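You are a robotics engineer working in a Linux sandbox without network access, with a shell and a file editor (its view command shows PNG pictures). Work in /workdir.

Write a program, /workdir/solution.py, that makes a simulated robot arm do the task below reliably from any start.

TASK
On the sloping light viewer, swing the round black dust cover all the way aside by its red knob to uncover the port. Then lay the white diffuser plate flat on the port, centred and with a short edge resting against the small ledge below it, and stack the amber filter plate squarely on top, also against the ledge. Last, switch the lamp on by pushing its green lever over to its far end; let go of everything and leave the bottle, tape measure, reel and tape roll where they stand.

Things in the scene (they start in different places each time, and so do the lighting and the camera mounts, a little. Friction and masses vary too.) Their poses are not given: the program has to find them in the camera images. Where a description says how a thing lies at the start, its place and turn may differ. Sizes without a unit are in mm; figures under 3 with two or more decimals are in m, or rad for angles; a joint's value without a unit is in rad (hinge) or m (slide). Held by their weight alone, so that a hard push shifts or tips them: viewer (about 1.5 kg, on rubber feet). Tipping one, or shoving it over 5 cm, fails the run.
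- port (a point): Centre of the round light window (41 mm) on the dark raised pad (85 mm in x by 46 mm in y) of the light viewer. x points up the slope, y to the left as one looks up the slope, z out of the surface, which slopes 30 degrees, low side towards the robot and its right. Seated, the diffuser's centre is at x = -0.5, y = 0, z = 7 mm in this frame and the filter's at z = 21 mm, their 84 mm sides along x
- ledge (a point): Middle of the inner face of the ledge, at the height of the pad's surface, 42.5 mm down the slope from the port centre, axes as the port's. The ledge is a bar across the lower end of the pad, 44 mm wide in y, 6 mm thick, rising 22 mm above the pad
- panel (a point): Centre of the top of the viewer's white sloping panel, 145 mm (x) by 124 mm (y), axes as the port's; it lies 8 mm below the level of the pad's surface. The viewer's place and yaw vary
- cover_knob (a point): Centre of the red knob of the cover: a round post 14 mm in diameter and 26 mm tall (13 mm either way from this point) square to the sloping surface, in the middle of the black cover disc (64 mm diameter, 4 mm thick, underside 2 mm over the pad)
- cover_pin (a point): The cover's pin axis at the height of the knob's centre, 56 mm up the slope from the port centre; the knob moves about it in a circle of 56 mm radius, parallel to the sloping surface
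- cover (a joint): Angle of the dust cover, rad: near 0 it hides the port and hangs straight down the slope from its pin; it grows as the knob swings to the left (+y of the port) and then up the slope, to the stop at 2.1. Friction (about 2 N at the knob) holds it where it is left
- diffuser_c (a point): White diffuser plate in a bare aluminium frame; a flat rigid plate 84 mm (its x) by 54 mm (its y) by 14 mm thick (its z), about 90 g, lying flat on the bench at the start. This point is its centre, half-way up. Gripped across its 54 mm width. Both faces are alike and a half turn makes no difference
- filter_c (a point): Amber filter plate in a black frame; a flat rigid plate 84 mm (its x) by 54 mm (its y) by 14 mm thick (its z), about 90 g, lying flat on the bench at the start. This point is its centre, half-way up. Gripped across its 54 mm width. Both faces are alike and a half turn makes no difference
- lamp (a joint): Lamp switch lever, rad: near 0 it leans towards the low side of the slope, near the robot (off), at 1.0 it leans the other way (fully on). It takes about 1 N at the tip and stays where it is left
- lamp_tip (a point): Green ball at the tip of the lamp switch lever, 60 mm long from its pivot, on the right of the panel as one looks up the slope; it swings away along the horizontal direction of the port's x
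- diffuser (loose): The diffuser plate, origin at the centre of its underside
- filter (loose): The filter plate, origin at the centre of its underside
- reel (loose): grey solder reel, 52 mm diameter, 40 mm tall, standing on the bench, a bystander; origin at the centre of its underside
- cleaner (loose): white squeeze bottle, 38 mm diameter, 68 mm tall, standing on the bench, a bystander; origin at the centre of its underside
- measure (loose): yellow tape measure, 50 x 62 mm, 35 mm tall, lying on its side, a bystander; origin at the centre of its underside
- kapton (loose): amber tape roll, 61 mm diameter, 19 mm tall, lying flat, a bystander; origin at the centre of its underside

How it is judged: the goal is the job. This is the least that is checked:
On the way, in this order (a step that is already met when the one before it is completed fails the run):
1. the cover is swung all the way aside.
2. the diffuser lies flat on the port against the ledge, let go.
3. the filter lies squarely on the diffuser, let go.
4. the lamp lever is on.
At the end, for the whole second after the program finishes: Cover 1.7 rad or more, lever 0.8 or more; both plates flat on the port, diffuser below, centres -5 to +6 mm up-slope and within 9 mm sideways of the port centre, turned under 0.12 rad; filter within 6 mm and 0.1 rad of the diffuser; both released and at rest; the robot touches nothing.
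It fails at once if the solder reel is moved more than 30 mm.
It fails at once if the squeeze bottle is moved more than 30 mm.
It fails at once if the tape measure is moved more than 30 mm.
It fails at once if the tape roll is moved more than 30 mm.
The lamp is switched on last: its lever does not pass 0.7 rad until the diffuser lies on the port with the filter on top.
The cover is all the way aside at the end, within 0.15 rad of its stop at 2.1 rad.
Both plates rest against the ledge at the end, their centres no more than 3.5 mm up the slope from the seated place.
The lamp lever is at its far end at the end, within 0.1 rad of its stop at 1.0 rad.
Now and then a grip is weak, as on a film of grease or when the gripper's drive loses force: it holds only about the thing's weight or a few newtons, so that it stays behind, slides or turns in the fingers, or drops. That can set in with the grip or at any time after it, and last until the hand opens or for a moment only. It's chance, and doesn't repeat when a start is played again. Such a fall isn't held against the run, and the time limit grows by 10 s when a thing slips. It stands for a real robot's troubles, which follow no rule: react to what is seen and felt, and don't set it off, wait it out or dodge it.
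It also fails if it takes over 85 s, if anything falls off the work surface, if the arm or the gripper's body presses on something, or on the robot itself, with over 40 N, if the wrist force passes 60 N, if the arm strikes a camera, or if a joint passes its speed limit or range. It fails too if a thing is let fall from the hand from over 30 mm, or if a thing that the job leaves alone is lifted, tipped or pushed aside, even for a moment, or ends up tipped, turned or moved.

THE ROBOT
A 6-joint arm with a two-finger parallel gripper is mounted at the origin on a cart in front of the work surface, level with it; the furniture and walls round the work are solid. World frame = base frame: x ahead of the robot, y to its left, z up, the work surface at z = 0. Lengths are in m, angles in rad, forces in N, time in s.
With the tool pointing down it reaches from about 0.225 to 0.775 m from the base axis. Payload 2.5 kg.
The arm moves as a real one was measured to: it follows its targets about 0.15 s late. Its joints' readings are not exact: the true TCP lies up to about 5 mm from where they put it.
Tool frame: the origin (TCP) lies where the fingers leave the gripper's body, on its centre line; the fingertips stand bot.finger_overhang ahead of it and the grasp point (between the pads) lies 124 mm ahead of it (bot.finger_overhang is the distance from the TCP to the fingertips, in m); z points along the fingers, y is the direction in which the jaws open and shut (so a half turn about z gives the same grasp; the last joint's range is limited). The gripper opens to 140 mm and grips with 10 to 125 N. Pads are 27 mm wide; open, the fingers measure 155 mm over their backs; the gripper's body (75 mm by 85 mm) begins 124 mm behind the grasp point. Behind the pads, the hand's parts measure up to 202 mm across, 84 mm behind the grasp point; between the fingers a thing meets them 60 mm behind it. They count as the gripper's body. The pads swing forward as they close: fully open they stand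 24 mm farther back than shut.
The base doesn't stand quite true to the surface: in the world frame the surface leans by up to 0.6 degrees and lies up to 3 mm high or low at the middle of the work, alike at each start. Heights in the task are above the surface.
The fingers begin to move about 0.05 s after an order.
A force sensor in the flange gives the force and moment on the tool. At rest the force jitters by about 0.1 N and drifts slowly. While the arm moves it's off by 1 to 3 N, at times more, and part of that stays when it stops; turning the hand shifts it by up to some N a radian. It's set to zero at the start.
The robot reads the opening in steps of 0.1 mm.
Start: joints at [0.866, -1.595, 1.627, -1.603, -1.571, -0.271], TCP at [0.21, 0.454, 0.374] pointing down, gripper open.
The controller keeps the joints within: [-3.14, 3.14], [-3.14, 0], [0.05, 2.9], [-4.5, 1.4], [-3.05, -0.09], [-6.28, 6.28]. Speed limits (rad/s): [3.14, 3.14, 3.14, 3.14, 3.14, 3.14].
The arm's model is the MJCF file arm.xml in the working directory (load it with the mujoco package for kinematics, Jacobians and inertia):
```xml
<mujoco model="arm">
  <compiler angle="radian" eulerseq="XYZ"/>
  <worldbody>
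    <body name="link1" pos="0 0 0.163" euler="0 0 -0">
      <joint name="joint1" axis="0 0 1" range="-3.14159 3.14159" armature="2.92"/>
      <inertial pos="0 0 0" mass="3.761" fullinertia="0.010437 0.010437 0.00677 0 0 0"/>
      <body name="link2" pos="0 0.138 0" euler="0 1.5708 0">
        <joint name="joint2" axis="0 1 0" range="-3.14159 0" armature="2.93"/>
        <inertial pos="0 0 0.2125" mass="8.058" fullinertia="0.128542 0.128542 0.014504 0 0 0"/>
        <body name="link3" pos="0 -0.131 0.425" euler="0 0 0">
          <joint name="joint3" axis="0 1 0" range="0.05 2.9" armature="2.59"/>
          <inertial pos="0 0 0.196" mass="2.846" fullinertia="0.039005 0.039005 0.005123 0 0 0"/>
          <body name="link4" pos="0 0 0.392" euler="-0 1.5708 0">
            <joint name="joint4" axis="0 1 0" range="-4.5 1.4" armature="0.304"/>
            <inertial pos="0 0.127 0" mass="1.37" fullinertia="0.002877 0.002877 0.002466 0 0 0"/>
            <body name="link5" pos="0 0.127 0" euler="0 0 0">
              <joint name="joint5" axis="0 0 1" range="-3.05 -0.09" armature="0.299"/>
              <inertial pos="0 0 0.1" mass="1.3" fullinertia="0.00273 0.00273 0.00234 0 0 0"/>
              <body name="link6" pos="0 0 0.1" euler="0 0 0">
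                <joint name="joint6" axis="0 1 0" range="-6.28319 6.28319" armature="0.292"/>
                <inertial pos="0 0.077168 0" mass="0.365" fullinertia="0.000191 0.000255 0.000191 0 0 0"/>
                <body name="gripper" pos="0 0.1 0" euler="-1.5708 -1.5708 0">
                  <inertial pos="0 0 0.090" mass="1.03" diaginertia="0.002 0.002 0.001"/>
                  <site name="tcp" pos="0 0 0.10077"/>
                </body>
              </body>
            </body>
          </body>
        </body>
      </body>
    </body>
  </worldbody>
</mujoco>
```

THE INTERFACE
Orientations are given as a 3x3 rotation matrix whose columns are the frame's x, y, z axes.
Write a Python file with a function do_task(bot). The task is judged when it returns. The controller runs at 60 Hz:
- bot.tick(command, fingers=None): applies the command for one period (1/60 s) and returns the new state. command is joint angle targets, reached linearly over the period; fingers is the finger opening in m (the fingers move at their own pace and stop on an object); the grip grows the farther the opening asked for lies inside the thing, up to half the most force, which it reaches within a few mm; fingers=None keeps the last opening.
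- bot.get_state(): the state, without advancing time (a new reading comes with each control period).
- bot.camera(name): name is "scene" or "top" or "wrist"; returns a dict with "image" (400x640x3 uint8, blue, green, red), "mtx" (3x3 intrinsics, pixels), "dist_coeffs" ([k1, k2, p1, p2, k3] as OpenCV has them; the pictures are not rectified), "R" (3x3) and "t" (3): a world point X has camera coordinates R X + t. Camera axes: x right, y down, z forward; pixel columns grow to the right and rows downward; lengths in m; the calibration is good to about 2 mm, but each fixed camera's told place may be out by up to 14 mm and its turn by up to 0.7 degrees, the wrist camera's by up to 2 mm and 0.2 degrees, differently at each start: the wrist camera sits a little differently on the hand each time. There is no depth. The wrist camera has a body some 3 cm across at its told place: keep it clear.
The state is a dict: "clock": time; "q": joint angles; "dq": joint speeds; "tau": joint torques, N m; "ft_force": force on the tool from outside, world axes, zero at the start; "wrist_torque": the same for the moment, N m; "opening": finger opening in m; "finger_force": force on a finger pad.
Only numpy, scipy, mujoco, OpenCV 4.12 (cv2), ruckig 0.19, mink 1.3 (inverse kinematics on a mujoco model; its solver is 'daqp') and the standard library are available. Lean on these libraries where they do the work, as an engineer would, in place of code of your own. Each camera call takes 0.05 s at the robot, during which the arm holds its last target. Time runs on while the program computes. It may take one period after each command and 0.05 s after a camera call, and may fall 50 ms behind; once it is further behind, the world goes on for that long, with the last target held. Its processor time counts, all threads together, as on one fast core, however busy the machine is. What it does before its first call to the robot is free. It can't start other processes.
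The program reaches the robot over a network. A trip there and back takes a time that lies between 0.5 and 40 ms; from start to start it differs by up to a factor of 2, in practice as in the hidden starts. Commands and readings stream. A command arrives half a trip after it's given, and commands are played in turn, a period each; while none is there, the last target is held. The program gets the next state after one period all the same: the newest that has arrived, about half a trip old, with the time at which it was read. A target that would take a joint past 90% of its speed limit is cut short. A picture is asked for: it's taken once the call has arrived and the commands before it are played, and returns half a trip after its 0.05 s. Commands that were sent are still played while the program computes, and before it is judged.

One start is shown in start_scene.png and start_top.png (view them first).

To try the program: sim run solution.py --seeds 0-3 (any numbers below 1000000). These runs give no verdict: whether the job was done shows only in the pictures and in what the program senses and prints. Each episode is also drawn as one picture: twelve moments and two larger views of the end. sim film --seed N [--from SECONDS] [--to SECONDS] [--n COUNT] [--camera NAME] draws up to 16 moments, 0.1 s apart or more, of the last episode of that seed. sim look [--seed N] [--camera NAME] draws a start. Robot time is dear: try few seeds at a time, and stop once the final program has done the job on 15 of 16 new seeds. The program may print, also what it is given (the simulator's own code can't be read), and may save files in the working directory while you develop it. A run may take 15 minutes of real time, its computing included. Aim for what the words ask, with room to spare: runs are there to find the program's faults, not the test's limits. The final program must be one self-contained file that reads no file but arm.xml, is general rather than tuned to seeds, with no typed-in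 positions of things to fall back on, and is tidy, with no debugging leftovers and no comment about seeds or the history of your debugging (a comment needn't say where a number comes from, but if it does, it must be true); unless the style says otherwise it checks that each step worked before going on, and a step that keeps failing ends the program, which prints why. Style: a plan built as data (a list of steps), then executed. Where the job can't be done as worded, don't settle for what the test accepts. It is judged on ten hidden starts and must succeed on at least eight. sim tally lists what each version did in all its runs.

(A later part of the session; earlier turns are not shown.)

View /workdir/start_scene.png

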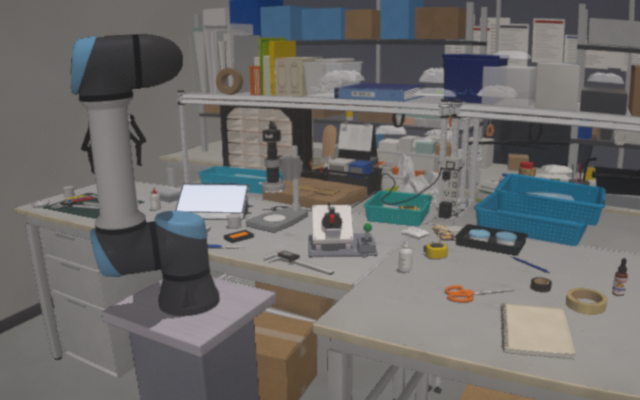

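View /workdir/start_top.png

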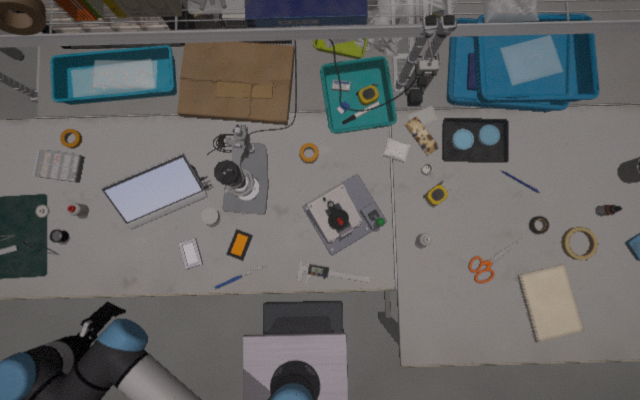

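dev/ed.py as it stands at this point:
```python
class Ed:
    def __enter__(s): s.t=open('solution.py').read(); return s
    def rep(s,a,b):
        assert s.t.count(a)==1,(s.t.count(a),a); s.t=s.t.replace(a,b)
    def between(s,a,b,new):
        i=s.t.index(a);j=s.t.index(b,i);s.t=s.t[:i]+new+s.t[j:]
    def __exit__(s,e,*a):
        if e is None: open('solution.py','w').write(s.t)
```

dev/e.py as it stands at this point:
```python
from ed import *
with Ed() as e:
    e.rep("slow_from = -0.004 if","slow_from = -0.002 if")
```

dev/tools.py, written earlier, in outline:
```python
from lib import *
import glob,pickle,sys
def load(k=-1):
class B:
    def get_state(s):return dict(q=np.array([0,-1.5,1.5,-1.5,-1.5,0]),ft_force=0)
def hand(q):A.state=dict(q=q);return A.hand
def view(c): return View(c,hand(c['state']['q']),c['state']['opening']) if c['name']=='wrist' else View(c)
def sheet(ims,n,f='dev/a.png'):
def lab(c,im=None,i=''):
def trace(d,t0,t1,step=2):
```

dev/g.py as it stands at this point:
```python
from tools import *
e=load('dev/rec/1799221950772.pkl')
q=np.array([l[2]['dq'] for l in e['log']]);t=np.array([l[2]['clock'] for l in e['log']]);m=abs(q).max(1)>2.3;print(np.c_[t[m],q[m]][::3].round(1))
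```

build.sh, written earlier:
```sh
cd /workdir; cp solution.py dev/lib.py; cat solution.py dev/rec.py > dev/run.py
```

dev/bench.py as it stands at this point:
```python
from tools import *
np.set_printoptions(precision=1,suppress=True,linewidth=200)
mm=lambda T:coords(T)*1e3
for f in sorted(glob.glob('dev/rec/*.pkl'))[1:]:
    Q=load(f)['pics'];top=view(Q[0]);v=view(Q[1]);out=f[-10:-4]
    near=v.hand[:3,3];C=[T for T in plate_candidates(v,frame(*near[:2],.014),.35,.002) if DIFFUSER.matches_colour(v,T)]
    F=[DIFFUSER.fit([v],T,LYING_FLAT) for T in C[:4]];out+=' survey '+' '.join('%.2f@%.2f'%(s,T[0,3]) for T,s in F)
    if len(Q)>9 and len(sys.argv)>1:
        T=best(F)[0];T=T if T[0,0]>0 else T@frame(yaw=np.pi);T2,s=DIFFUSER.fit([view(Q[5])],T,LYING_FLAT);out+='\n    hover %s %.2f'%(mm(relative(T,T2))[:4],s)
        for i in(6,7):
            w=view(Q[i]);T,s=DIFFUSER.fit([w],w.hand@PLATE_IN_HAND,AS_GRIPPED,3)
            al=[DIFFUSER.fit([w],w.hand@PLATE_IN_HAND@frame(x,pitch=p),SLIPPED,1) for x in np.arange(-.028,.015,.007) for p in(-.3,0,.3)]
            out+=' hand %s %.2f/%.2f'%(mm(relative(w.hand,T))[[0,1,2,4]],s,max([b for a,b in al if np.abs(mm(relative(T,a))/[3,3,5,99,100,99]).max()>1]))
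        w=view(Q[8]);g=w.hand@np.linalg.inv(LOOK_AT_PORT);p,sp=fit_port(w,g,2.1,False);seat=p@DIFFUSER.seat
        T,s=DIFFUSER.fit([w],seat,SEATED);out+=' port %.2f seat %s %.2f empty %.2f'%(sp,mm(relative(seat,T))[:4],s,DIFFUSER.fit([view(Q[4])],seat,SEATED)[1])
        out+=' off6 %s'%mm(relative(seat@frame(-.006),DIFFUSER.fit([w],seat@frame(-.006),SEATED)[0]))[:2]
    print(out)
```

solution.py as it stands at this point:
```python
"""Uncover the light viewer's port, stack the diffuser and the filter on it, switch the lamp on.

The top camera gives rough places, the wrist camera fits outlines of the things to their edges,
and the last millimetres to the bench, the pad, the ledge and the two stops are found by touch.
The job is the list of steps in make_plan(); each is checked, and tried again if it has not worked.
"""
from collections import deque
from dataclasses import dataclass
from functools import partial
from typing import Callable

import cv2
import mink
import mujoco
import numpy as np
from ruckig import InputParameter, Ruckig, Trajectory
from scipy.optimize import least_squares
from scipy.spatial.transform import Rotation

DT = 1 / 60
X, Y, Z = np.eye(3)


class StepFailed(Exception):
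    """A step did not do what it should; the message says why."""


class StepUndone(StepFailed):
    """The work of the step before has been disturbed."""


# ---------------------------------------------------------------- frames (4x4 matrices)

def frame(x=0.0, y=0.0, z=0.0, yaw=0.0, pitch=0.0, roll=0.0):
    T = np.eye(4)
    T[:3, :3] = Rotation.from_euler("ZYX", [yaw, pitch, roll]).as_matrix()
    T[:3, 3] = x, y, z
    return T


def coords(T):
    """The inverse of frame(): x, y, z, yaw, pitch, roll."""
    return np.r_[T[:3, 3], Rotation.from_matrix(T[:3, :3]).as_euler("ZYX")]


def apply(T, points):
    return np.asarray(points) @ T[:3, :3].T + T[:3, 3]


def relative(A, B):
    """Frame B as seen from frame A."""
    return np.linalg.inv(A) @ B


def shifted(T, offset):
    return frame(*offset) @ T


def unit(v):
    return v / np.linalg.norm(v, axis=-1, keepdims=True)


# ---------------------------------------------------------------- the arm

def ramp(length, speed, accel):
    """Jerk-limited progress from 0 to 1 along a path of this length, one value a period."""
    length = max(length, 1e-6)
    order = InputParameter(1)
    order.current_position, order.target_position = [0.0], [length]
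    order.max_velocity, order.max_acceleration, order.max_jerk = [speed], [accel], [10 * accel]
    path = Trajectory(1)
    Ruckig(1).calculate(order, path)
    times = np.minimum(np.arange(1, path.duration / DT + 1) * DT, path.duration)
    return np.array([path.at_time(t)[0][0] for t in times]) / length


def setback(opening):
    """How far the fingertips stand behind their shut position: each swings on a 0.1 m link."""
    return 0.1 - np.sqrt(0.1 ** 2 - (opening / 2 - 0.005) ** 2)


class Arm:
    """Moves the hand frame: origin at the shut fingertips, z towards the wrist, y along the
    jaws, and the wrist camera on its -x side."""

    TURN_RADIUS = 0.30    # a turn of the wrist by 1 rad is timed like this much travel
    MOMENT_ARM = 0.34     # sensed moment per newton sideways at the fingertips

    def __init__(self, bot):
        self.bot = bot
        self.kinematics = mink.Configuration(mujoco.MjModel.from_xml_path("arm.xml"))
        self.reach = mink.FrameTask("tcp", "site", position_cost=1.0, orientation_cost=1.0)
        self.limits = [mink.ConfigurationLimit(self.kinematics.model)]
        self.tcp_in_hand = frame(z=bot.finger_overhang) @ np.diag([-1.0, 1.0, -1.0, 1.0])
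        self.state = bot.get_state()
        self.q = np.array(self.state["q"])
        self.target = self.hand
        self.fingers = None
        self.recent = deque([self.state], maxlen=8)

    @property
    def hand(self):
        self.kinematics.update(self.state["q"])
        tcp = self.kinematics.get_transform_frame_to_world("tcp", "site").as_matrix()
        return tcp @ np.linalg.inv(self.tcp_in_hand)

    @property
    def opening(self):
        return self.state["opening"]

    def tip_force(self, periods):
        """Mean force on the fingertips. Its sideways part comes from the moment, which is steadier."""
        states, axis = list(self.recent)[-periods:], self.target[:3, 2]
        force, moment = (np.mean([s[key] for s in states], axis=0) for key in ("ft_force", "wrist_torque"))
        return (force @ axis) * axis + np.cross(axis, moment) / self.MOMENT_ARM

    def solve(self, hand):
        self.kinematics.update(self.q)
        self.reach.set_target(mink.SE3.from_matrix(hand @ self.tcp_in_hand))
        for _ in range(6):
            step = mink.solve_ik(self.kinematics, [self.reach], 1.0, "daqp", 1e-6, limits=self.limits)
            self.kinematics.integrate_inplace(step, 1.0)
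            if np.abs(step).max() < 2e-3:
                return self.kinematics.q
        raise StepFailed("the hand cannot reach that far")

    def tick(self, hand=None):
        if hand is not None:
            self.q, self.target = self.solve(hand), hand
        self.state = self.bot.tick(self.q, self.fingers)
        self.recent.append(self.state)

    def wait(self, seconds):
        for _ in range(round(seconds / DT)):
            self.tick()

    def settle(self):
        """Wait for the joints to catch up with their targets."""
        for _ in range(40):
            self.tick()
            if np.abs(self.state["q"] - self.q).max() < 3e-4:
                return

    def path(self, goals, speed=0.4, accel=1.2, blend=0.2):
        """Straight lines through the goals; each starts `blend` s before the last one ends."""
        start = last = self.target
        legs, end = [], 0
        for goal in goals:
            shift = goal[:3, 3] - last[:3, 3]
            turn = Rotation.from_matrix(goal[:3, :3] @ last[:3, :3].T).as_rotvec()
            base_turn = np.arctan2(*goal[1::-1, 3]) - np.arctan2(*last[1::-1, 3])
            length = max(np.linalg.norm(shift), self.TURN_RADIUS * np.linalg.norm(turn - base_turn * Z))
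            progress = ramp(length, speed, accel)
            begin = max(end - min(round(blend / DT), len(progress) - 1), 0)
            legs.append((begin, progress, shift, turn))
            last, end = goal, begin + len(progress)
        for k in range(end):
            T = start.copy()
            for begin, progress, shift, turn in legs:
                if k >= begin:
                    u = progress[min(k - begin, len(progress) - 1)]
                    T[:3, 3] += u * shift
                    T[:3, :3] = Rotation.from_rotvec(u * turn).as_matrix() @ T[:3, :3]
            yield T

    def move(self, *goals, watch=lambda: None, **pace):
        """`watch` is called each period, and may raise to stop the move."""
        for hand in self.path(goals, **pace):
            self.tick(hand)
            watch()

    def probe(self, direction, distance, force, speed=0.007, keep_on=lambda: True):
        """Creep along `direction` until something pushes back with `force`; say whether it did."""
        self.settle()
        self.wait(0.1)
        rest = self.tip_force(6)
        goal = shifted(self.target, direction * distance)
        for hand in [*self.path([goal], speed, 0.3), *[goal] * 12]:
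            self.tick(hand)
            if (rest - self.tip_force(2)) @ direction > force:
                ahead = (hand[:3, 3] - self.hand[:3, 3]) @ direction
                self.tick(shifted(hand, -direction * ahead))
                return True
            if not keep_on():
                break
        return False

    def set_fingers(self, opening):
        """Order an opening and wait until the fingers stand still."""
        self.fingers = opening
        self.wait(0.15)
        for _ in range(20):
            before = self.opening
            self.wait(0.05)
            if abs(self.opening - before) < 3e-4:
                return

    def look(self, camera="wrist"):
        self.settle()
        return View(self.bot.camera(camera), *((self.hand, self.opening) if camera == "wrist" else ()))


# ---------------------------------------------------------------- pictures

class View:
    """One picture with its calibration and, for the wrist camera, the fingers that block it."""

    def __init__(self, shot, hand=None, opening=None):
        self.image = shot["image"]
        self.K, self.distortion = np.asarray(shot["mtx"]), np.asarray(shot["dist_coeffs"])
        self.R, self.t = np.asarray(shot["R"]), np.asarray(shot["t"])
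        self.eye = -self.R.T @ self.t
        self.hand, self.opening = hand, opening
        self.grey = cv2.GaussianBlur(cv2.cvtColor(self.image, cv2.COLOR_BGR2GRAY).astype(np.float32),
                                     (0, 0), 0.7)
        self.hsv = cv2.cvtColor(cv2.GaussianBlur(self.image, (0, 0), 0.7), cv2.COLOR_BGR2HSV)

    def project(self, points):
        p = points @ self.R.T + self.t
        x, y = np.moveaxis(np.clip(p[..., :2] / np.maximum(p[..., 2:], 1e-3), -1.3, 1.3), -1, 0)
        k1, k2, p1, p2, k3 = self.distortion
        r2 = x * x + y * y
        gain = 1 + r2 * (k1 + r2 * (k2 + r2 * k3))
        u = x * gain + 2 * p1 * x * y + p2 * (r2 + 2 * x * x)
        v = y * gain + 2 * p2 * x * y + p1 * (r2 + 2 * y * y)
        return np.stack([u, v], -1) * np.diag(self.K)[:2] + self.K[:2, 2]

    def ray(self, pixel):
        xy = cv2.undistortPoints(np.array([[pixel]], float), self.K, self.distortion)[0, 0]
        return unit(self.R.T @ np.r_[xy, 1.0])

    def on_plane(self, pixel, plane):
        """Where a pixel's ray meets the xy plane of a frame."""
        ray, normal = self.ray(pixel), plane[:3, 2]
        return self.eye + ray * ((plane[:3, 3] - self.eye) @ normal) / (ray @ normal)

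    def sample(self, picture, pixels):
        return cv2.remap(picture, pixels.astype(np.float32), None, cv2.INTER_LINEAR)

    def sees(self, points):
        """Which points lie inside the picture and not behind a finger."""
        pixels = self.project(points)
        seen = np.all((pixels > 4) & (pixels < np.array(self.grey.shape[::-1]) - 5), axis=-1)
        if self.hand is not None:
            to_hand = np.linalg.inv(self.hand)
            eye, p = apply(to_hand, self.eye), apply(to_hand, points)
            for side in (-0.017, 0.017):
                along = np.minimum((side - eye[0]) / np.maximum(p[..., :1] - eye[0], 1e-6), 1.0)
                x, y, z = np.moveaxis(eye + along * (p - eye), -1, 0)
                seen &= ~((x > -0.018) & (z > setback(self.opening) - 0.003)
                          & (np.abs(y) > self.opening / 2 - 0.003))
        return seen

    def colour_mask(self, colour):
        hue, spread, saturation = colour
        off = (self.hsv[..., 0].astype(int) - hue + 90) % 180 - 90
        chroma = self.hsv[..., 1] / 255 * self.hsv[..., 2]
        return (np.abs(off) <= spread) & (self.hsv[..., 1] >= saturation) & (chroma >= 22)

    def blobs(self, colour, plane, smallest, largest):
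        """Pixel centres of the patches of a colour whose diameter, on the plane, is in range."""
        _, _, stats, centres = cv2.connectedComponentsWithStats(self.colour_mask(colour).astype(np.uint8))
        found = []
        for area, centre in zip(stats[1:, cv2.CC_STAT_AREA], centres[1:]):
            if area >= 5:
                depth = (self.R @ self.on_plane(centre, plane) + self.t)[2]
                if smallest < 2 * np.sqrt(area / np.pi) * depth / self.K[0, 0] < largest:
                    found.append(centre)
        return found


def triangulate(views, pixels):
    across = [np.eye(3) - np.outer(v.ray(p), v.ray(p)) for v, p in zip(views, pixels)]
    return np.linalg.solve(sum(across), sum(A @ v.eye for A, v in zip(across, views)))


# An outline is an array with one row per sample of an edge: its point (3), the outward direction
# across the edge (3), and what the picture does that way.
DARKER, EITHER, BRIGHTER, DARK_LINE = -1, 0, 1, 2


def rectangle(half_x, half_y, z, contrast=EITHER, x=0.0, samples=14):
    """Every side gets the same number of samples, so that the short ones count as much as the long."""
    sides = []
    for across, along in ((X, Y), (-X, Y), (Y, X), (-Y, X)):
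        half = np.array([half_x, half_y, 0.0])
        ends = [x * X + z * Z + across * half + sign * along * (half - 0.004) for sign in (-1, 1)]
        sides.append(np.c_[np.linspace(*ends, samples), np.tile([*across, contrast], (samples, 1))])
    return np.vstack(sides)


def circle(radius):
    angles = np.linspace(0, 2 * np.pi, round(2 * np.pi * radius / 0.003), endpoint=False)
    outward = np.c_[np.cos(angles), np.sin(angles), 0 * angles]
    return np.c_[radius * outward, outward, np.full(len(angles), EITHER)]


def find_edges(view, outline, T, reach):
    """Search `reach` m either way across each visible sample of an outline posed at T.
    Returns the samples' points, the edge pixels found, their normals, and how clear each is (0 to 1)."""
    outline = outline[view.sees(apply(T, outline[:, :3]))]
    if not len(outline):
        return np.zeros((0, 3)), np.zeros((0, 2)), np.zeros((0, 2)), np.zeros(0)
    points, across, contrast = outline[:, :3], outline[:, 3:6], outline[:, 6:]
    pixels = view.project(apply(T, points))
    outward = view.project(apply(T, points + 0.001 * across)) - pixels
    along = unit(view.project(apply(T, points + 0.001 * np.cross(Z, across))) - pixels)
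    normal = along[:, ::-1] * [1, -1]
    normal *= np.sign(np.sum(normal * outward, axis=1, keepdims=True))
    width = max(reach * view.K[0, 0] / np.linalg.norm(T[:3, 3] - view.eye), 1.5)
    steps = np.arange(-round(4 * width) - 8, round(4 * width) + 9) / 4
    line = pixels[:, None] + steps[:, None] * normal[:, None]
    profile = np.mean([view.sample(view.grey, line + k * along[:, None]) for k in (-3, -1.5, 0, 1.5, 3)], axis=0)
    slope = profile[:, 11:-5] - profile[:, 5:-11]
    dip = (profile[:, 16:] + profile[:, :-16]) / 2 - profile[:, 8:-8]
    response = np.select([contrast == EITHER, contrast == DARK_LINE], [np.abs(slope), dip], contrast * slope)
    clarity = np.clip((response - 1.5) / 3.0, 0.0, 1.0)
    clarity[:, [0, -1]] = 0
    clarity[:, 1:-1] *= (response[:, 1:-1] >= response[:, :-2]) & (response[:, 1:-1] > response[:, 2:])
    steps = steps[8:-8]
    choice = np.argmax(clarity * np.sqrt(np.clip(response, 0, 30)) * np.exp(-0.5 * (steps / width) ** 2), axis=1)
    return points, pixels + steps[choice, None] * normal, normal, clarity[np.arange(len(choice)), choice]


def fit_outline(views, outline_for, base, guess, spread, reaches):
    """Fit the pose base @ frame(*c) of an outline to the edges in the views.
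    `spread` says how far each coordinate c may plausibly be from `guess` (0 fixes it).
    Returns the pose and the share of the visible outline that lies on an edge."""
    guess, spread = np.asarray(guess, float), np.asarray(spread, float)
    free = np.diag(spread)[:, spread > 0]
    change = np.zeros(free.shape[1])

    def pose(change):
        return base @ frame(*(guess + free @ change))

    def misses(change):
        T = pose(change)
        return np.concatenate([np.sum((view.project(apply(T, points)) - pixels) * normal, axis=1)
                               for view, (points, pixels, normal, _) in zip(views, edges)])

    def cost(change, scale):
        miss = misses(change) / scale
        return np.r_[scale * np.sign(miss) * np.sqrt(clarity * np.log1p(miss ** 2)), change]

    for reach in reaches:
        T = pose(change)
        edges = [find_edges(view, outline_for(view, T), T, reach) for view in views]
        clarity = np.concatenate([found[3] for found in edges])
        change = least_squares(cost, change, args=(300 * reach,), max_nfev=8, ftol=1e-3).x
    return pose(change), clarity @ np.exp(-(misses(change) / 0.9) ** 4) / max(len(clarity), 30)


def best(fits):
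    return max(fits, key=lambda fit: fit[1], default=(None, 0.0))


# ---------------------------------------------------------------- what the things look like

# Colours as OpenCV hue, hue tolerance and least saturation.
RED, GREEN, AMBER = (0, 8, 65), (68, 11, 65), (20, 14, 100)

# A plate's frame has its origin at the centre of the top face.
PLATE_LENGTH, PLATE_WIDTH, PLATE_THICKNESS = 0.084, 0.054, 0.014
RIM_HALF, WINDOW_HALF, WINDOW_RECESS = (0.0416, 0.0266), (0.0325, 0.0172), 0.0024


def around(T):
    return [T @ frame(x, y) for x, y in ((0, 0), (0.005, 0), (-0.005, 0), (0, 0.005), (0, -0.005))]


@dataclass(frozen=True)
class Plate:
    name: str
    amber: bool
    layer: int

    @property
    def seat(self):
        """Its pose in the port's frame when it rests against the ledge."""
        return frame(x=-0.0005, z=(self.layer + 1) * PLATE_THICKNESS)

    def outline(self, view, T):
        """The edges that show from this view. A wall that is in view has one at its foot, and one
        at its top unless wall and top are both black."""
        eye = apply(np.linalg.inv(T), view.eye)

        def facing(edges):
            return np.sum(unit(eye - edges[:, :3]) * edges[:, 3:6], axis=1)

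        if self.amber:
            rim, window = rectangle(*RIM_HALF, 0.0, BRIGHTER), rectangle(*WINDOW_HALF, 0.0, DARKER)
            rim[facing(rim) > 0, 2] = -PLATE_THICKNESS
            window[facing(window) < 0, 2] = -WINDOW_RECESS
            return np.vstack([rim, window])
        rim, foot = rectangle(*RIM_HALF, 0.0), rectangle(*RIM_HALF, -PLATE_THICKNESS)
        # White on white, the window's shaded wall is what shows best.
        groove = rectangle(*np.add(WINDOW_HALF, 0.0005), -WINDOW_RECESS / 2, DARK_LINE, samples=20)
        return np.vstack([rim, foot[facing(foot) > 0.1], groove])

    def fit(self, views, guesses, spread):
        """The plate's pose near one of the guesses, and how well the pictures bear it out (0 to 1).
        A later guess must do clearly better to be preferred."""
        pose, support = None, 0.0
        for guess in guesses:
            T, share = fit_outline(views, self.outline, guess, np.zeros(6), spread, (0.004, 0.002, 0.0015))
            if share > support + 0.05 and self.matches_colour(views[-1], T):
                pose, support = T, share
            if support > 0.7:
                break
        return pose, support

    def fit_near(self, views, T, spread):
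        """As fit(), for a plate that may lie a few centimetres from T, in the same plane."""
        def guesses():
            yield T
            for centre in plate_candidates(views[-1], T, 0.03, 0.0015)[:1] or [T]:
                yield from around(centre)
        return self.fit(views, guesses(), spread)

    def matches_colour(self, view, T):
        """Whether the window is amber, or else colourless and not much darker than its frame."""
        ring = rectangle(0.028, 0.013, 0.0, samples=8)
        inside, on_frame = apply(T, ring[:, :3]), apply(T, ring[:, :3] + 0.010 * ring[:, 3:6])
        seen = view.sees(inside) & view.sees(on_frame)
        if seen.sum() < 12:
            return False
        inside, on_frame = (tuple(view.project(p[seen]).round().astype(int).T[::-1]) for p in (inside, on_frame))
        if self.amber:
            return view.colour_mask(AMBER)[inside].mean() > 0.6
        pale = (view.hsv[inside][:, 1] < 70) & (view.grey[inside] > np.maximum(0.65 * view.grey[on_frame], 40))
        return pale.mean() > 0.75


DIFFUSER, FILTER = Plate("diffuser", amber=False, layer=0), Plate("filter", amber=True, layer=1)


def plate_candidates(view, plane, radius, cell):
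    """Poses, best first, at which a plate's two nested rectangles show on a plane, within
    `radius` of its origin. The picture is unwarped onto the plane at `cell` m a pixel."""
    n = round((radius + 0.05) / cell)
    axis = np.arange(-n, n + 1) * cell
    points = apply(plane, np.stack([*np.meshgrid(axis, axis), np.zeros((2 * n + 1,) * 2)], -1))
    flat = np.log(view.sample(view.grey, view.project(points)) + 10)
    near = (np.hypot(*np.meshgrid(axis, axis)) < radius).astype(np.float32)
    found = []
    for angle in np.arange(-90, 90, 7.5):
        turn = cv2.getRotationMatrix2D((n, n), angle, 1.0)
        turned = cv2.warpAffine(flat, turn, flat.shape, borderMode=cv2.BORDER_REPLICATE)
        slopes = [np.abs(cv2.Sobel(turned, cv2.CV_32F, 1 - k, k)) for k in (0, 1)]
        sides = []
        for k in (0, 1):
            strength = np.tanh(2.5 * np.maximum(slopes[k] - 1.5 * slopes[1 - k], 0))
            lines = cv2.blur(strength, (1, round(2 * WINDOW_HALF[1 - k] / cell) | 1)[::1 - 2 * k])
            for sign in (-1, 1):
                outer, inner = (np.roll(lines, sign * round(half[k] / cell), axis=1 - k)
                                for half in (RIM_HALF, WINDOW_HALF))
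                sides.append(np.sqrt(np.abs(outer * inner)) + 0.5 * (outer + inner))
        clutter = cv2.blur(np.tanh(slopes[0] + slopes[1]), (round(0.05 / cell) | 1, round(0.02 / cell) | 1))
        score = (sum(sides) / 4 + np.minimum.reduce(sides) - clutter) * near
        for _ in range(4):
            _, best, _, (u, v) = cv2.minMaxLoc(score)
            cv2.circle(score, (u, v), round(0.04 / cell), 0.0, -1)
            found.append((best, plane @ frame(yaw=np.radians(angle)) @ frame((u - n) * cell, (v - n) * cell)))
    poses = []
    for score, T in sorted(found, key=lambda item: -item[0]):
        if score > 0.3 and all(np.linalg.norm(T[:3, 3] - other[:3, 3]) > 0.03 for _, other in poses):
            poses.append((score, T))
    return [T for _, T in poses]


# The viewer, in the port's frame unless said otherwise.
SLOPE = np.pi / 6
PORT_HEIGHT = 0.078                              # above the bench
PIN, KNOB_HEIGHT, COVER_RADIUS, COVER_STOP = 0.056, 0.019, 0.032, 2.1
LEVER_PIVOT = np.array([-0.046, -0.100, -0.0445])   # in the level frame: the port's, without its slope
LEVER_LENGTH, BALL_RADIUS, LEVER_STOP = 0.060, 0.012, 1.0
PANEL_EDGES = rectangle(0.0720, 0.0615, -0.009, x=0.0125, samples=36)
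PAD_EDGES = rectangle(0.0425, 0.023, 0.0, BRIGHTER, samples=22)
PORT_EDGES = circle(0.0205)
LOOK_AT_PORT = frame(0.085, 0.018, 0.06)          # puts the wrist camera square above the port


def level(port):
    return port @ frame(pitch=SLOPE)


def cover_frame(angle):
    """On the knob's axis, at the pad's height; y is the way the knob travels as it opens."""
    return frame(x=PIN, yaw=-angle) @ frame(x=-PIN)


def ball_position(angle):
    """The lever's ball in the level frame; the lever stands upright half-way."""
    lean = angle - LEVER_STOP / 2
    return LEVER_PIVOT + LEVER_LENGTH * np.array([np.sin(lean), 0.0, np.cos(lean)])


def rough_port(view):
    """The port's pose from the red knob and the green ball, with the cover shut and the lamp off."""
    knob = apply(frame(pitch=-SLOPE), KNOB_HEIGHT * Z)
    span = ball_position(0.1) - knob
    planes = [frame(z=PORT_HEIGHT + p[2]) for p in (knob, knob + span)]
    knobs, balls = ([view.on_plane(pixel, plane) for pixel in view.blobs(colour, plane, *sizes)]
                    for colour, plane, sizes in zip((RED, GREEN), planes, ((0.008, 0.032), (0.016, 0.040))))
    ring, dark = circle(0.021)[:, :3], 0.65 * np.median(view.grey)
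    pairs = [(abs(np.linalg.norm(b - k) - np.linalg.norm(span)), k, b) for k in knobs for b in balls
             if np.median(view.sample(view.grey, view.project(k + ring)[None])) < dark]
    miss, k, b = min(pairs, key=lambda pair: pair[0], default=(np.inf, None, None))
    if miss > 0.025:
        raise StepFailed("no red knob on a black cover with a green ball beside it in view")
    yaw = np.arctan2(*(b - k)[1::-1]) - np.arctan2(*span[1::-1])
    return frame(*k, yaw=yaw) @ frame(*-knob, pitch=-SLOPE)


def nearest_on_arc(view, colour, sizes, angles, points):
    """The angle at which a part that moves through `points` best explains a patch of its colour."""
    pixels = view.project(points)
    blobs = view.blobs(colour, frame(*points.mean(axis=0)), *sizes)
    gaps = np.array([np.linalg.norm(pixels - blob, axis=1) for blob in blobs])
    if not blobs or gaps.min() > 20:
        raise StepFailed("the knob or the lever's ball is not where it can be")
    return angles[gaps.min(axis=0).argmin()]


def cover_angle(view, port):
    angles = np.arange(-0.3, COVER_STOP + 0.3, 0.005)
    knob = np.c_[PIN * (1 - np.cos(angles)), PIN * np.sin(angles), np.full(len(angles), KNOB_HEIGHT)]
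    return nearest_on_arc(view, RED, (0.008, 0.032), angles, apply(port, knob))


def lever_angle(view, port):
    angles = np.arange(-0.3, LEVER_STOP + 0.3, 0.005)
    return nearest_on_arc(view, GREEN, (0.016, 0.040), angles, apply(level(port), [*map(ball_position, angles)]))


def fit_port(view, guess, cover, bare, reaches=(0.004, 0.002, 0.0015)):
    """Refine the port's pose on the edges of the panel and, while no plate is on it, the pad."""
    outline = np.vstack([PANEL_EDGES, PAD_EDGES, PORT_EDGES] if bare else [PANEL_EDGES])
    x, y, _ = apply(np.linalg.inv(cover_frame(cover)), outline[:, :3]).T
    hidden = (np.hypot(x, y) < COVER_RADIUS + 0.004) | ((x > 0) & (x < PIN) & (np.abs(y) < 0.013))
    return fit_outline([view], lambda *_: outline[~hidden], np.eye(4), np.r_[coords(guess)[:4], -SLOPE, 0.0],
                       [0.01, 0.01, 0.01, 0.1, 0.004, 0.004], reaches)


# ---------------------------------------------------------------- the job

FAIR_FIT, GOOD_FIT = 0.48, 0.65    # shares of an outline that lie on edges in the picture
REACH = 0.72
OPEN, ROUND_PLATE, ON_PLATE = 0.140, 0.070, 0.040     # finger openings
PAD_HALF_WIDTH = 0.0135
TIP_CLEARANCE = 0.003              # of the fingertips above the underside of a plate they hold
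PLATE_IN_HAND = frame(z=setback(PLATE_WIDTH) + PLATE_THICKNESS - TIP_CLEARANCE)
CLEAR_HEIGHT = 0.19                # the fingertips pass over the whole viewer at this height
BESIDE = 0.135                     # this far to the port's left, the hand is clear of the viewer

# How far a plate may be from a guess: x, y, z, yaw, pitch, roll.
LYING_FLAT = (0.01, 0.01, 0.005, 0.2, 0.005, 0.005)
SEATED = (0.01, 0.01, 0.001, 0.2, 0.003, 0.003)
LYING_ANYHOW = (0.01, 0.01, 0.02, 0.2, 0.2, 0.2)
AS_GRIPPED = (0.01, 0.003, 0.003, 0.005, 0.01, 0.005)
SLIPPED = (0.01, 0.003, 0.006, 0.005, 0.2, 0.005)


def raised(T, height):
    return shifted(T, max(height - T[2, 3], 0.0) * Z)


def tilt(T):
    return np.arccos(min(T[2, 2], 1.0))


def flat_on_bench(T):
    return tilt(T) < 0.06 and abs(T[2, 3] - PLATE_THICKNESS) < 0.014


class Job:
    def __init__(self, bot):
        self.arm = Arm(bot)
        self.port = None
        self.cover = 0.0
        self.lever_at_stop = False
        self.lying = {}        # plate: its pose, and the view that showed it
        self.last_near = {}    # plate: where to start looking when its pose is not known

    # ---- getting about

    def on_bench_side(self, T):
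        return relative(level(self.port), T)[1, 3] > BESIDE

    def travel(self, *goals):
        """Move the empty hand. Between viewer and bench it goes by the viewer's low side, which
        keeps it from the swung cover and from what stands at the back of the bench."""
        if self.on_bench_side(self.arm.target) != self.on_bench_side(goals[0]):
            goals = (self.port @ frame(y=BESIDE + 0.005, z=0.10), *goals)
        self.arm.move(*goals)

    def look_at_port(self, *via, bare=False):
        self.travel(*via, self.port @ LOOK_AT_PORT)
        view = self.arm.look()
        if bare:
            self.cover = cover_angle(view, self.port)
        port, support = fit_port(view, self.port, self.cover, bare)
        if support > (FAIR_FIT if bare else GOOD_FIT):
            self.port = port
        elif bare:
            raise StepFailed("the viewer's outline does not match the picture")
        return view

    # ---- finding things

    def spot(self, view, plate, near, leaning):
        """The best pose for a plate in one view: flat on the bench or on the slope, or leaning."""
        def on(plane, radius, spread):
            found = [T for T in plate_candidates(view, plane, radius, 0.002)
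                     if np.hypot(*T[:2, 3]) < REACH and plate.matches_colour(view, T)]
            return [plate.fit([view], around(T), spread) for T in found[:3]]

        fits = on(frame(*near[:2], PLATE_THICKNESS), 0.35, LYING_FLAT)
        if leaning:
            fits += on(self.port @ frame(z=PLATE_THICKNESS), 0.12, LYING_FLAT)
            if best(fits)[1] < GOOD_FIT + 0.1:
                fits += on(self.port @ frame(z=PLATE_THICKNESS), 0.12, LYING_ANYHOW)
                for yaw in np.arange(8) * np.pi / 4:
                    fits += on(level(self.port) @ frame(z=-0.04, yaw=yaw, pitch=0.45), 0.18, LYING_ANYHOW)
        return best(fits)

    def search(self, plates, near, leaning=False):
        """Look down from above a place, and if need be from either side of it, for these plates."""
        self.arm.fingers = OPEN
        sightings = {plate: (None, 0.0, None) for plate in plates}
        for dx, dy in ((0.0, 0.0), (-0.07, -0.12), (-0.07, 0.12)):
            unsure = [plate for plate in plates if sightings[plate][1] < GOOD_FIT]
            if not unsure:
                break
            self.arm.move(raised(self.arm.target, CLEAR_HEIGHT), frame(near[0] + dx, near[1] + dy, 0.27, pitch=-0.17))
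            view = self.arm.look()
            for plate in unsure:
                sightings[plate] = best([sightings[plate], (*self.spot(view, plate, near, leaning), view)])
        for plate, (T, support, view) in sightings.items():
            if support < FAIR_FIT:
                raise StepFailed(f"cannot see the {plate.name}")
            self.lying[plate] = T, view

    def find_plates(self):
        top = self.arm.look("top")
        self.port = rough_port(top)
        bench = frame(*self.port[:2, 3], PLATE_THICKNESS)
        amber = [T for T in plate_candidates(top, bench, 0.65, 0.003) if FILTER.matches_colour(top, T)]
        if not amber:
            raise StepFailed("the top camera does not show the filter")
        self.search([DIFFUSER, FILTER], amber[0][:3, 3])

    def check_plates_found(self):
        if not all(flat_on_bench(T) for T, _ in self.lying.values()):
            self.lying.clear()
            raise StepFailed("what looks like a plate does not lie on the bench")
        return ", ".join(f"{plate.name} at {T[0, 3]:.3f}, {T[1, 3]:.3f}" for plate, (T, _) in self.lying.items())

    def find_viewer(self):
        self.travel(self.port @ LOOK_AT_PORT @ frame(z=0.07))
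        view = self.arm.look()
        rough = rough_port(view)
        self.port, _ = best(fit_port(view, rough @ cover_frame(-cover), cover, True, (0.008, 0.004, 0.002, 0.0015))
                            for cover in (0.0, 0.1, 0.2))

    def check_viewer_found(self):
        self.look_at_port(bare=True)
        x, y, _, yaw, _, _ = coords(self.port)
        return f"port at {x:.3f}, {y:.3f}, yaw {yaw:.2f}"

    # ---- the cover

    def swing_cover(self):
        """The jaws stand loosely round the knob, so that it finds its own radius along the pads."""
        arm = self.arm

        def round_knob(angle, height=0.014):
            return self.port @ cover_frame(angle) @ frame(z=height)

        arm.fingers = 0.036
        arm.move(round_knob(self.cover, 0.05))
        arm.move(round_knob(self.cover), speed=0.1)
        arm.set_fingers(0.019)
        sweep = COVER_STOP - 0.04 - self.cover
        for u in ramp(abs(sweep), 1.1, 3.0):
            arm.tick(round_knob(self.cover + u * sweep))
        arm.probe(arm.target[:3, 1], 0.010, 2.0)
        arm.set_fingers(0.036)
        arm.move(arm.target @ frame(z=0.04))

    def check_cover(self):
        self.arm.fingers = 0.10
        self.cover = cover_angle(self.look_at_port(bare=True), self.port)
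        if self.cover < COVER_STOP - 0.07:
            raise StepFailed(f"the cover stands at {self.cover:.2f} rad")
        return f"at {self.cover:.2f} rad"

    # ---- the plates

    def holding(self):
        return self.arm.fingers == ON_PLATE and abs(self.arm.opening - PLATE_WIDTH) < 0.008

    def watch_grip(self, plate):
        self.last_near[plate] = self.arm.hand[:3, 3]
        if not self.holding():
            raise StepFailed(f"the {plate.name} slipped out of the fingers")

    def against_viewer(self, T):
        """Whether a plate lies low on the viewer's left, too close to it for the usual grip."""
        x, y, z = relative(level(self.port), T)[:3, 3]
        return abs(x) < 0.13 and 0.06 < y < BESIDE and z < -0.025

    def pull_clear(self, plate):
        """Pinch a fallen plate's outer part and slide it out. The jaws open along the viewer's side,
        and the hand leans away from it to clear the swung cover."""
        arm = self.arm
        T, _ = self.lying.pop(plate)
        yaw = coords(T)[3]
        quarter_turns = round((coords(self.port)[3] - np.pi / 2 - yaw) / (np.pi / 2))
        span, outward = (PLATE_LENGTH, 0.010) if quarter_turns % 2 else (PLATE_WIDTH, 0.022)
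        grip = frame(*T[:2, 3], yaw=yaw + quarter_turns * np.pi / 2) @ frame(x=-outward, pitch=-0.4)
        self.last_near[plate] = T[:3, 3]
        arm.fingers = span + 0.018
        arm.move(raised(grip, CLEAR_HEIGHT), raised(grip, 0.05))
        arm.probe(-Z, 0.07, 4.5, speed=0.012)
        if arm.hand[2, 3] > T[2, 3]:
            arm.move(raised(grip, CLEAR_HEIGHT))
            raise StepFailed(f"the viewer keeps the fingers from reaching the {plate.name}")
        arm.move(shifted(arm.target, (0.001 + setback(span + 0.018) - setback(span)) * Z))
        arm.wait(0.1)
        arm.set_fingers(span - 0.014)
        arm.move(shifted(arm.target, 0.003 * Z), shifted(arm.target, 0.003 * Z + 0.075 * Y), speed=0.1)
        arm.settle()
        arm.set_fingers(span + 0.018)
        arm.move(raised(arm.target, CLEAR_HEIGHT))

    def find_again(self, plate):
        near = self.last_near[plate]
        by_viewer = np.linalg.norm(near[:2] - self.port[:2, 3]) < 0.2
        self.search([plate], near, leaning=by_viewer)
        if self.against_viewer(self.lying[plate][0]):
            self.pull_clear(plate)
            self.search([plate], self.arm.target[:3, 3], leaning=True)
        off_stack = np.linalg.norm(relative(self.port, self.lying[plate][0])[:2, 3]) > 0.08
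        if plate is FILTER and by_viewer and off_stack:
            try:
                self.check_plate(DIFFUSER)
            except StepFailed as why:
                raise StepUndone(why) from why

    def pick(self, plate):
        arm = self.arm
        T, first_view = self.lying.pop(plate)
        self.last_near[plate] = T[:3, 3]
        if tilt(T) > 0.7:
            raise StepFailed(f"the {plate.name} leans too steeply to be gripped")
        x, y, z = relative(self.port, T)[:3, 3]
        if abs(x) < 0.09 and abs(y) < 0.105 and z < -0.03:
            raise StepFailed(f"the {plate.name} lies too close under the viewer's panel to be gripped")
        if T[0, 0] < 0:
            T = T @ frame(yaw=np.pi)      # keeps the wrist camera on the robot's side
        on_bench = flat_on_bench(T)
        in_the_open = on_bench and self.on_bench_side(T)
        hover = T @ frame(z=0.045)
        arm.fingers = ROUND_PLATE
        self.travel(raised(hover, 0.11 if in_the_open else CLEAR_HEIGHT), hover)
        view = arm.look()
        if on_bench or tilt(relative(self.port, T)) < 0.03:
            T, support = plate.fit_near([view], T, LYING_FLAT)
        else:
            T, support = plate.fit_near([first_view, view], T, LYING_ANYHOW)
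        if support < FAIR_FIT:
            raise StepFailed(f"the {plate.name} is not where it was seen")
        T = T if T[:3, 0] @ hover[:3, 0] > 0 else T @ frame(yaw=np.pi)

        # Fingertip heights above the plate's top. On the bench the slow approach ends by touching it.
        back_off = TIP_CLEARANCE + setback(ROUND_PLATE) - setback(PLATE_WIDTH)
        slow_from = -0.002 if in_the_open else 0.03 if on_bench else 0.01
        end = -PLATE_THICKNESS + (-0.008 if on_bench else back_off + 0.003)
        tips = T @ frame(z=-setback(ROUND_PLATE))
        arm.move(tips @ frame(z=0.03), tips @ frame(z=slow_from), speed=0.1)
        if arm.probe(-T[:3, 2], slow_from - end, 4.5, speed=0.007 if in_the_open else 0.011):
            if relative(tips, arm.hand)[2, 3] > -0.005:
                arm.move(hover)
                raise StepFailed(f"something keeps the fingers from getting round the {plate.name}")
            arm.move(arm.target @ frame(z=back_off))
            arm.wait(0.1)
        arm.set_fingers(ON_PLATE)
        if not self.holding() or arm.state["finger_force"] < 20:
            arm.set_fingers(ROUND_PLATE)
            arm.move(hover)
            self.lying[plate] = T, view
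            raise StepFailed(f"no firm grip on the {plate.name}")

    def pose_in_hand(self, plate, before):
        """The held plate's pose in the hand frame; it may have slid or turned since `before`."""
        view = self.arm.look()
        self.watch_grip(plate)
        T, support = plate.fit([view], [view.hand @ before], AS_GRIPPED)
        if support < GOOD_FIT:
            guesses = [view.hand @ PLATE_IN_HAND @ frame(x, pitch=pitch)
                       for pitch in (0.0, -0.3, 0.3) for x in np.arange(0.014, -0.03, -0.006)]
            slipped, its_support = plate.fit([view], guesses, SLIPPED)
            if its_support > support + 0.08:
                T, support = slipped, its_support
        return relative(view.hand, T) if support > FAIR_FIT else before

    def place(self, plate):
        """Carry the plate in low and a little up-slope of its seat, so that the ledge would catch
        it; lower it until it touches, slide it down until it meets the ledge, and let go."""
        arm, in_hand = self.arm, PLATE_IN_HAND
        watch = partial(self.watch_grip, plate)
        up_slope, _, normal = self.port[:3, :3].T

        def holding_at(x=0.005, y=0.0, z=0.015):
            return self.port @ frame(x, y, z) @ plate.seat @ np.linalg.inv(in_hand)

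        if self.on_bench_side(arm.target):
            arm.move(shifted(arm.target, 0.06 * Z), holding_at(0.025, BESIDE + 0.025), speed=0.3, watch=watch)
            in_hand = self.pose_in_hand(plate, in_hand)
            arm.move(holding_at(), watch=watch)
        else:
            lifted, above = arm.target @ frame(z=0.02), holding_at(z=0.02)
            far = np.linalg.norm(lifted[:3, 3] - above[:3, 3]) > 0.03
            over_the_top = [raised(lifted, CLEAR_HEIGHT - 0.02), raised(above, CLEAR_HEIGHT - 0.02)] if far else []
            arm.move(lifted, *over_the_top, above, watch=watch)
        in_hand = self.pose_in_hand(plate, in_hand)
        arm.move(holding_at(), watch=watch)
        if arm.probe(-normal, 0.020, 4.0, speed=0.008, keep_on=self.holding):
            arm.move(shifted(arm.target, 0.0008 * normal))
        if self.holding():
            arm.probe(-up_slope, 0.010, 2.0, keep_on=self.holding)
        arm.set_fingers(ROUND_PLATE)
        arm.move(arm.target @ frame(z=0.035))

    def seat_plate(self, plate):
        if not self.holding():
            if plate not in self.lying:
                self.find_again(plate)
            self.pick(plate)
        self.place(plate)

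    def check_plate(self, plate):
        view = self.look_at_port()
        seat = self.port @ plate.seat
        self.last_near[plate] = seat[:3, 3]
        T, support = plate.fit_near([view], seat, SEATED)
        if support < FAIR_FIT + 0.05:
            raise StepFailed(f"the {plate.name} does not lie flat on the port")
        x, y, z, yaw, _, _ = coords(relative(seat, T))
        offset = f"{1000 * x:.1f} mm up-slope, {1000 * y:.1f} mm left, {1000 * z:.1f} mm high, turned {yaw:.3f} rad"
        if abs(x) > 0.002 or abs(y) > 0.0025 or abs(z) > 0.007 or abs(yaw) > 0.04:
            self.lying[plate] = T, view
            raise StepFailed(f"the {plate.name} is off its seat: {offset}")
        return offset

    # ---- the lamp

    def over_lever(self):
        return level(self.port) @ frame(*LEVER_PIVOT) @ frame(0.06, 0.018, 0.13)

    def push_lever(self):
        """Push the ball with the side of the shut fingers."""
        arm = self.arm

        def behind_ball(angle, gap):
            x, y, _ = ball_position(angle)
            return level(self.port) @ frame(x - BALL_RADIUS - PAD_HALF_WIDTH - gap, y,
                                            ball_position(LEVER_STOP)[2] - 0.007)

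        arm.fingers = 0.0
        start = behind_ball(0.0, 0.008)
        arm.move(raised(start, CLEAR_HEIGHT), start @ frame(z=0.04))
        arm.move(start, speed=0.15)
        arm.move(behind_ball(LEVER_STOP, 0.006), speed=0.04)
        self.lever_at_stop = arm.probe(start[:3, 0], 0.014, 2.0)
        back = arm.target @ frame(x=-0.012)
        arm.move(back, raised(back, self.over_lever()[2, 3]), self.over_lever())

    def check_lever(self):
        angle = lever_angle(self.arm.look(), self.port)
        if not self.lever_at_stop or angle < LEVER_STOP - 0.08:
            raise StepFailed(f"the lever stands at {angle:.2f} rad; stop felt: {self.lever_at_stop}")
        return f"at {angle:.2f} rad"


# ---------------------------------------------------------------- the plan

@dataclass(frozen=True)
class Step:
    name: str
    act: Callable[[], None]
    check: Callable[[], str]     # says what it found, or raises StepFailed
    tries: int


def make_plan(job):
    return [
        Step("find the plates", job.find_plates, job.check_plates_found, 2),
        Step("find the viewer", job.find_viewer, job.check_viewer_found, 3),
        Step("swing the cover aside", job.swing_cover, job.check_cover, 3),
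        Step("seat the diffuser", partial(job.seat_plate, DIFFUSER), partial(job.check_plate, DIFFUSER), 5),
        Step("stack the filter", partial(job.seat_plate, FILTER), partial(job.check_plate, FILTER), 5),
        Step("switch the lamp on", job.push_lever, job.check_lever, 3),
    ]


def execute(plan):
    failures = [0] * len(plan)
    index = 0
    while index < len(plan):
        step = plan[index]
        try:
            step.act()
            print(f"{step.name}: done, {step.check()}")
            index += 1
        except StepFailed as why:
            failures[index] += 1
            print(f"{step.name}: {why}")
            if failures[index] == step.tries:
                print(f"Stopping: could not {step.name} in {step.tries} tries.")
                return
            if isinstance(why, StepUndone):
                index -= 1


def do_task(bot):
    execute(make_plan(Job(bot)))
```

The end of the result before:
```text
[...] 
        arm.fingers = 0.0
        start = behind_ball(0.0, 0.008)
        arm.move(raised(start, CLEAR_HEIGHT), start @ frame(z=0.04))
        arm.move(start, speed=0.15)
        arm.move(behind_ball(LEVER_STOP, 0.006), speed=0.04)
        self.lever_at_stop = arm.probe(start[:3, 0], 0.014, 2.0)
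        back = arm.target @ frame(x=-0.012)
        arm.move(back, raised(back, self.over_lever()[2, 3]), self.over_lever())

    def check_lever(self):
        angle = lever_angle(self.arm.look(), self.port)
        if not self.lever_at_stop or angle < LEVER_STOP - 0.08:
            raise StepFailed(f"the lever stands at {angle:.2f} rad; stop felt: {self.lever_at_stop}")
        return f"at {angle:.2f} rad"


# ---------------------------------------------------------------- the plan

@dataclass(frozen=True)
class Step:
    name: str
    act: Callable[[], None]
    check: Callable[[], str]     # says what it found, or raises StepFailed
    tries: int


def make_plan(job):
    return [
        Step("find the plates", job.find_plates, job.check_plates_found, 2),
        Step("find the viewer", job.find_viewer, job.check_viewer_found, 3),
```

```bash
cd /workdir; cat > dev/e.py <<'E'
from ed import *
with Ed() as e:
    e.between("def triangulate","# An outline is an array","")
    e.between("        p = points @ self.R.T + self.t\n","    def ray(",'''        in_camera = (points @ self.R.T + self.t).reshape(-1, 3)
        pixels, _ = cv2.projectPoints(in_camera, np.zeros(3), np.zeros(3), self.K, self.distortion)
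        return pixels.reshape(*points.shape[:-1], 2)

''')
    e.rep('''        self.image = shot["image"]
''','''        image = cv2.GaussianBlur(shot["image"].astype(np.float32), (0, 0), 0.7)
''')
    e.between("        self.grey = cv2.GaussianBlur(","\n    def project",'''        self.grey = cv2.cvtColor(image, cv2.COLOR_BGR2GRAY)
        self.hsv = cv2.cvtColor(image.round().astype(np.uint8), cv2.COLOR_BGR2HSV)
''')
    e.rep('''    def sample(self, picture, pixels):
        return cv2.remap(picture,''','''    def brightness(self, pixels):
        return cv2.remap(self.grey,''')
    e.t=e.t.replace("view.sample(view.grey, ","view.brightness(")
    e.rep("_, best, _, (u, v)","_, peak, _, (u, v)");e.rep("found.append((best,","found.append((peak,")
    e.rep('''    slope = profile[:, 11:-5]''','''    # At a quarter pixel a step: the slope over 1.5 pixels, and the dip below the points 2 pixels off.
    slope = profile[:, 11:-5]''')
    e.rep('''        sides = []
        for k in (0, 1):
''','''        sides = []      # for each of the four sides, how well its outer and inner edge show
        for k in (0, 1):
''')
    e.rep("REACH = 0.72\n","REACH = 0.72                       # from the base axis, with the hand pointing down\n")
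    e.rep('''        self.arm.fingers = OPEN
''','''        self.arm.move(raised(self.arm.target, CLEAR_HEIGHT))
        self.arm.fingers = OPEN
''')
    e.rep("self.arm.move(raised(self.arm.target, CLEAR_HEIGHT), frame(near[0]","self.arm.move(frame(near[0]")
    e.rep('''        arm.set_fingers(span + 0.018)
        arm.move(raised(arm.target, CLEAR_HEIGHT))
''','''        arm.set_fingers(span + 0.018)
''')
    e.rep("arm.probe(arm.target[:3, 1], 0.010, 2.0)","arm.probe(arm.target[:3, 1], 0.012, 2.0)")
    e.rep('''    def find_again(self, plate):
''','''    def find_again(self, plate):
        """Find a plate that has fallen or moved. A falling filter may have knocked the diffuser."""
''')
    e.rep('''    def pick(self, plate):
''','''    def pick(self, plate):
        """Look at the plate from close above, feel the way down round it, and grip it."""
''')
    e.rep('''    def look_at_port(self, *via, bare=False):
        self.travel(*via, self.port @ LOOK_AT_PORT)''','''    def look_at_port(self, bare=False):
        """Take a picture from square above the port, and bring its pose up to date."""
        self.travel(self.port @ LOOK_AT_PORT)''')
    e.rep("self.cover = cover_angle(self.look_at_port(bare=True), self.port)","view = self.look_at_port(bare=True)\n        self.cover = cover_angle(view, self.port)")
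E
cp solution.py dev/prev.py; python dev/e.py; sh dev/build.sh; cat > dev/g.py <<'E'
from tools import *
import time,prev
j=Job(B());worst=1;dm=[]
for f in sorted(glob.glob('dev/rec/*.pkl'))[1:]:
    d=load(f);Q=d['pics'];t=time.time();top=view(Q[0]);j.port=rough_port(top)
    am=[T for T in plate_candidates(top,frame(*j.port[:2,3],.014),.65,.003) if FILTER.matches_colour(top,T)];t1=time.time()-t;t=time.time()
    v=view(Q[1]);r=[j.spot(v,p,am[0][:3,3],False)[1] for p in(DIFFUSER,FILTER)]
    for q,_,s in d['log'][::10]:
        H=hand(s['q']);D=A.kinematics.data
        P=np.array([apply(H,[-.085,-.018,.224]),apply(H,[0,.09,.1]),apply(H,[0,-.09,.1]),apply(H,[0,0,.2])])
        l2,l3,l4=D.xpos[2],D.xpos[3],D.xpos[4];up=l2+D.xmat[2].reshape(3,3)@[0,0,.425]
        L=np.vstack([np.linspace([0,0,0],[0,0,.2],8),np.linspace(l2,up,16),np.linspace(l3,l4,16)])
        worst=min(worst,np.linalg.norm(P[:,None]-L,axis=2).min())
    dm.append((*r,t1,time.time()-t))
print(np.min(dm,0),np.median(dm,0),'nearest link axis',worst)
E
python dev/g.py; python -m pyflakes solution.py 2>&1 | head; awk 'length>120' solution.py
```

```text
[0.6034 0.9114 0.1925 0.444 ] [0.868  0.9951 0.2169 0.5099] nearest link axis 0.14123501513687953
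```

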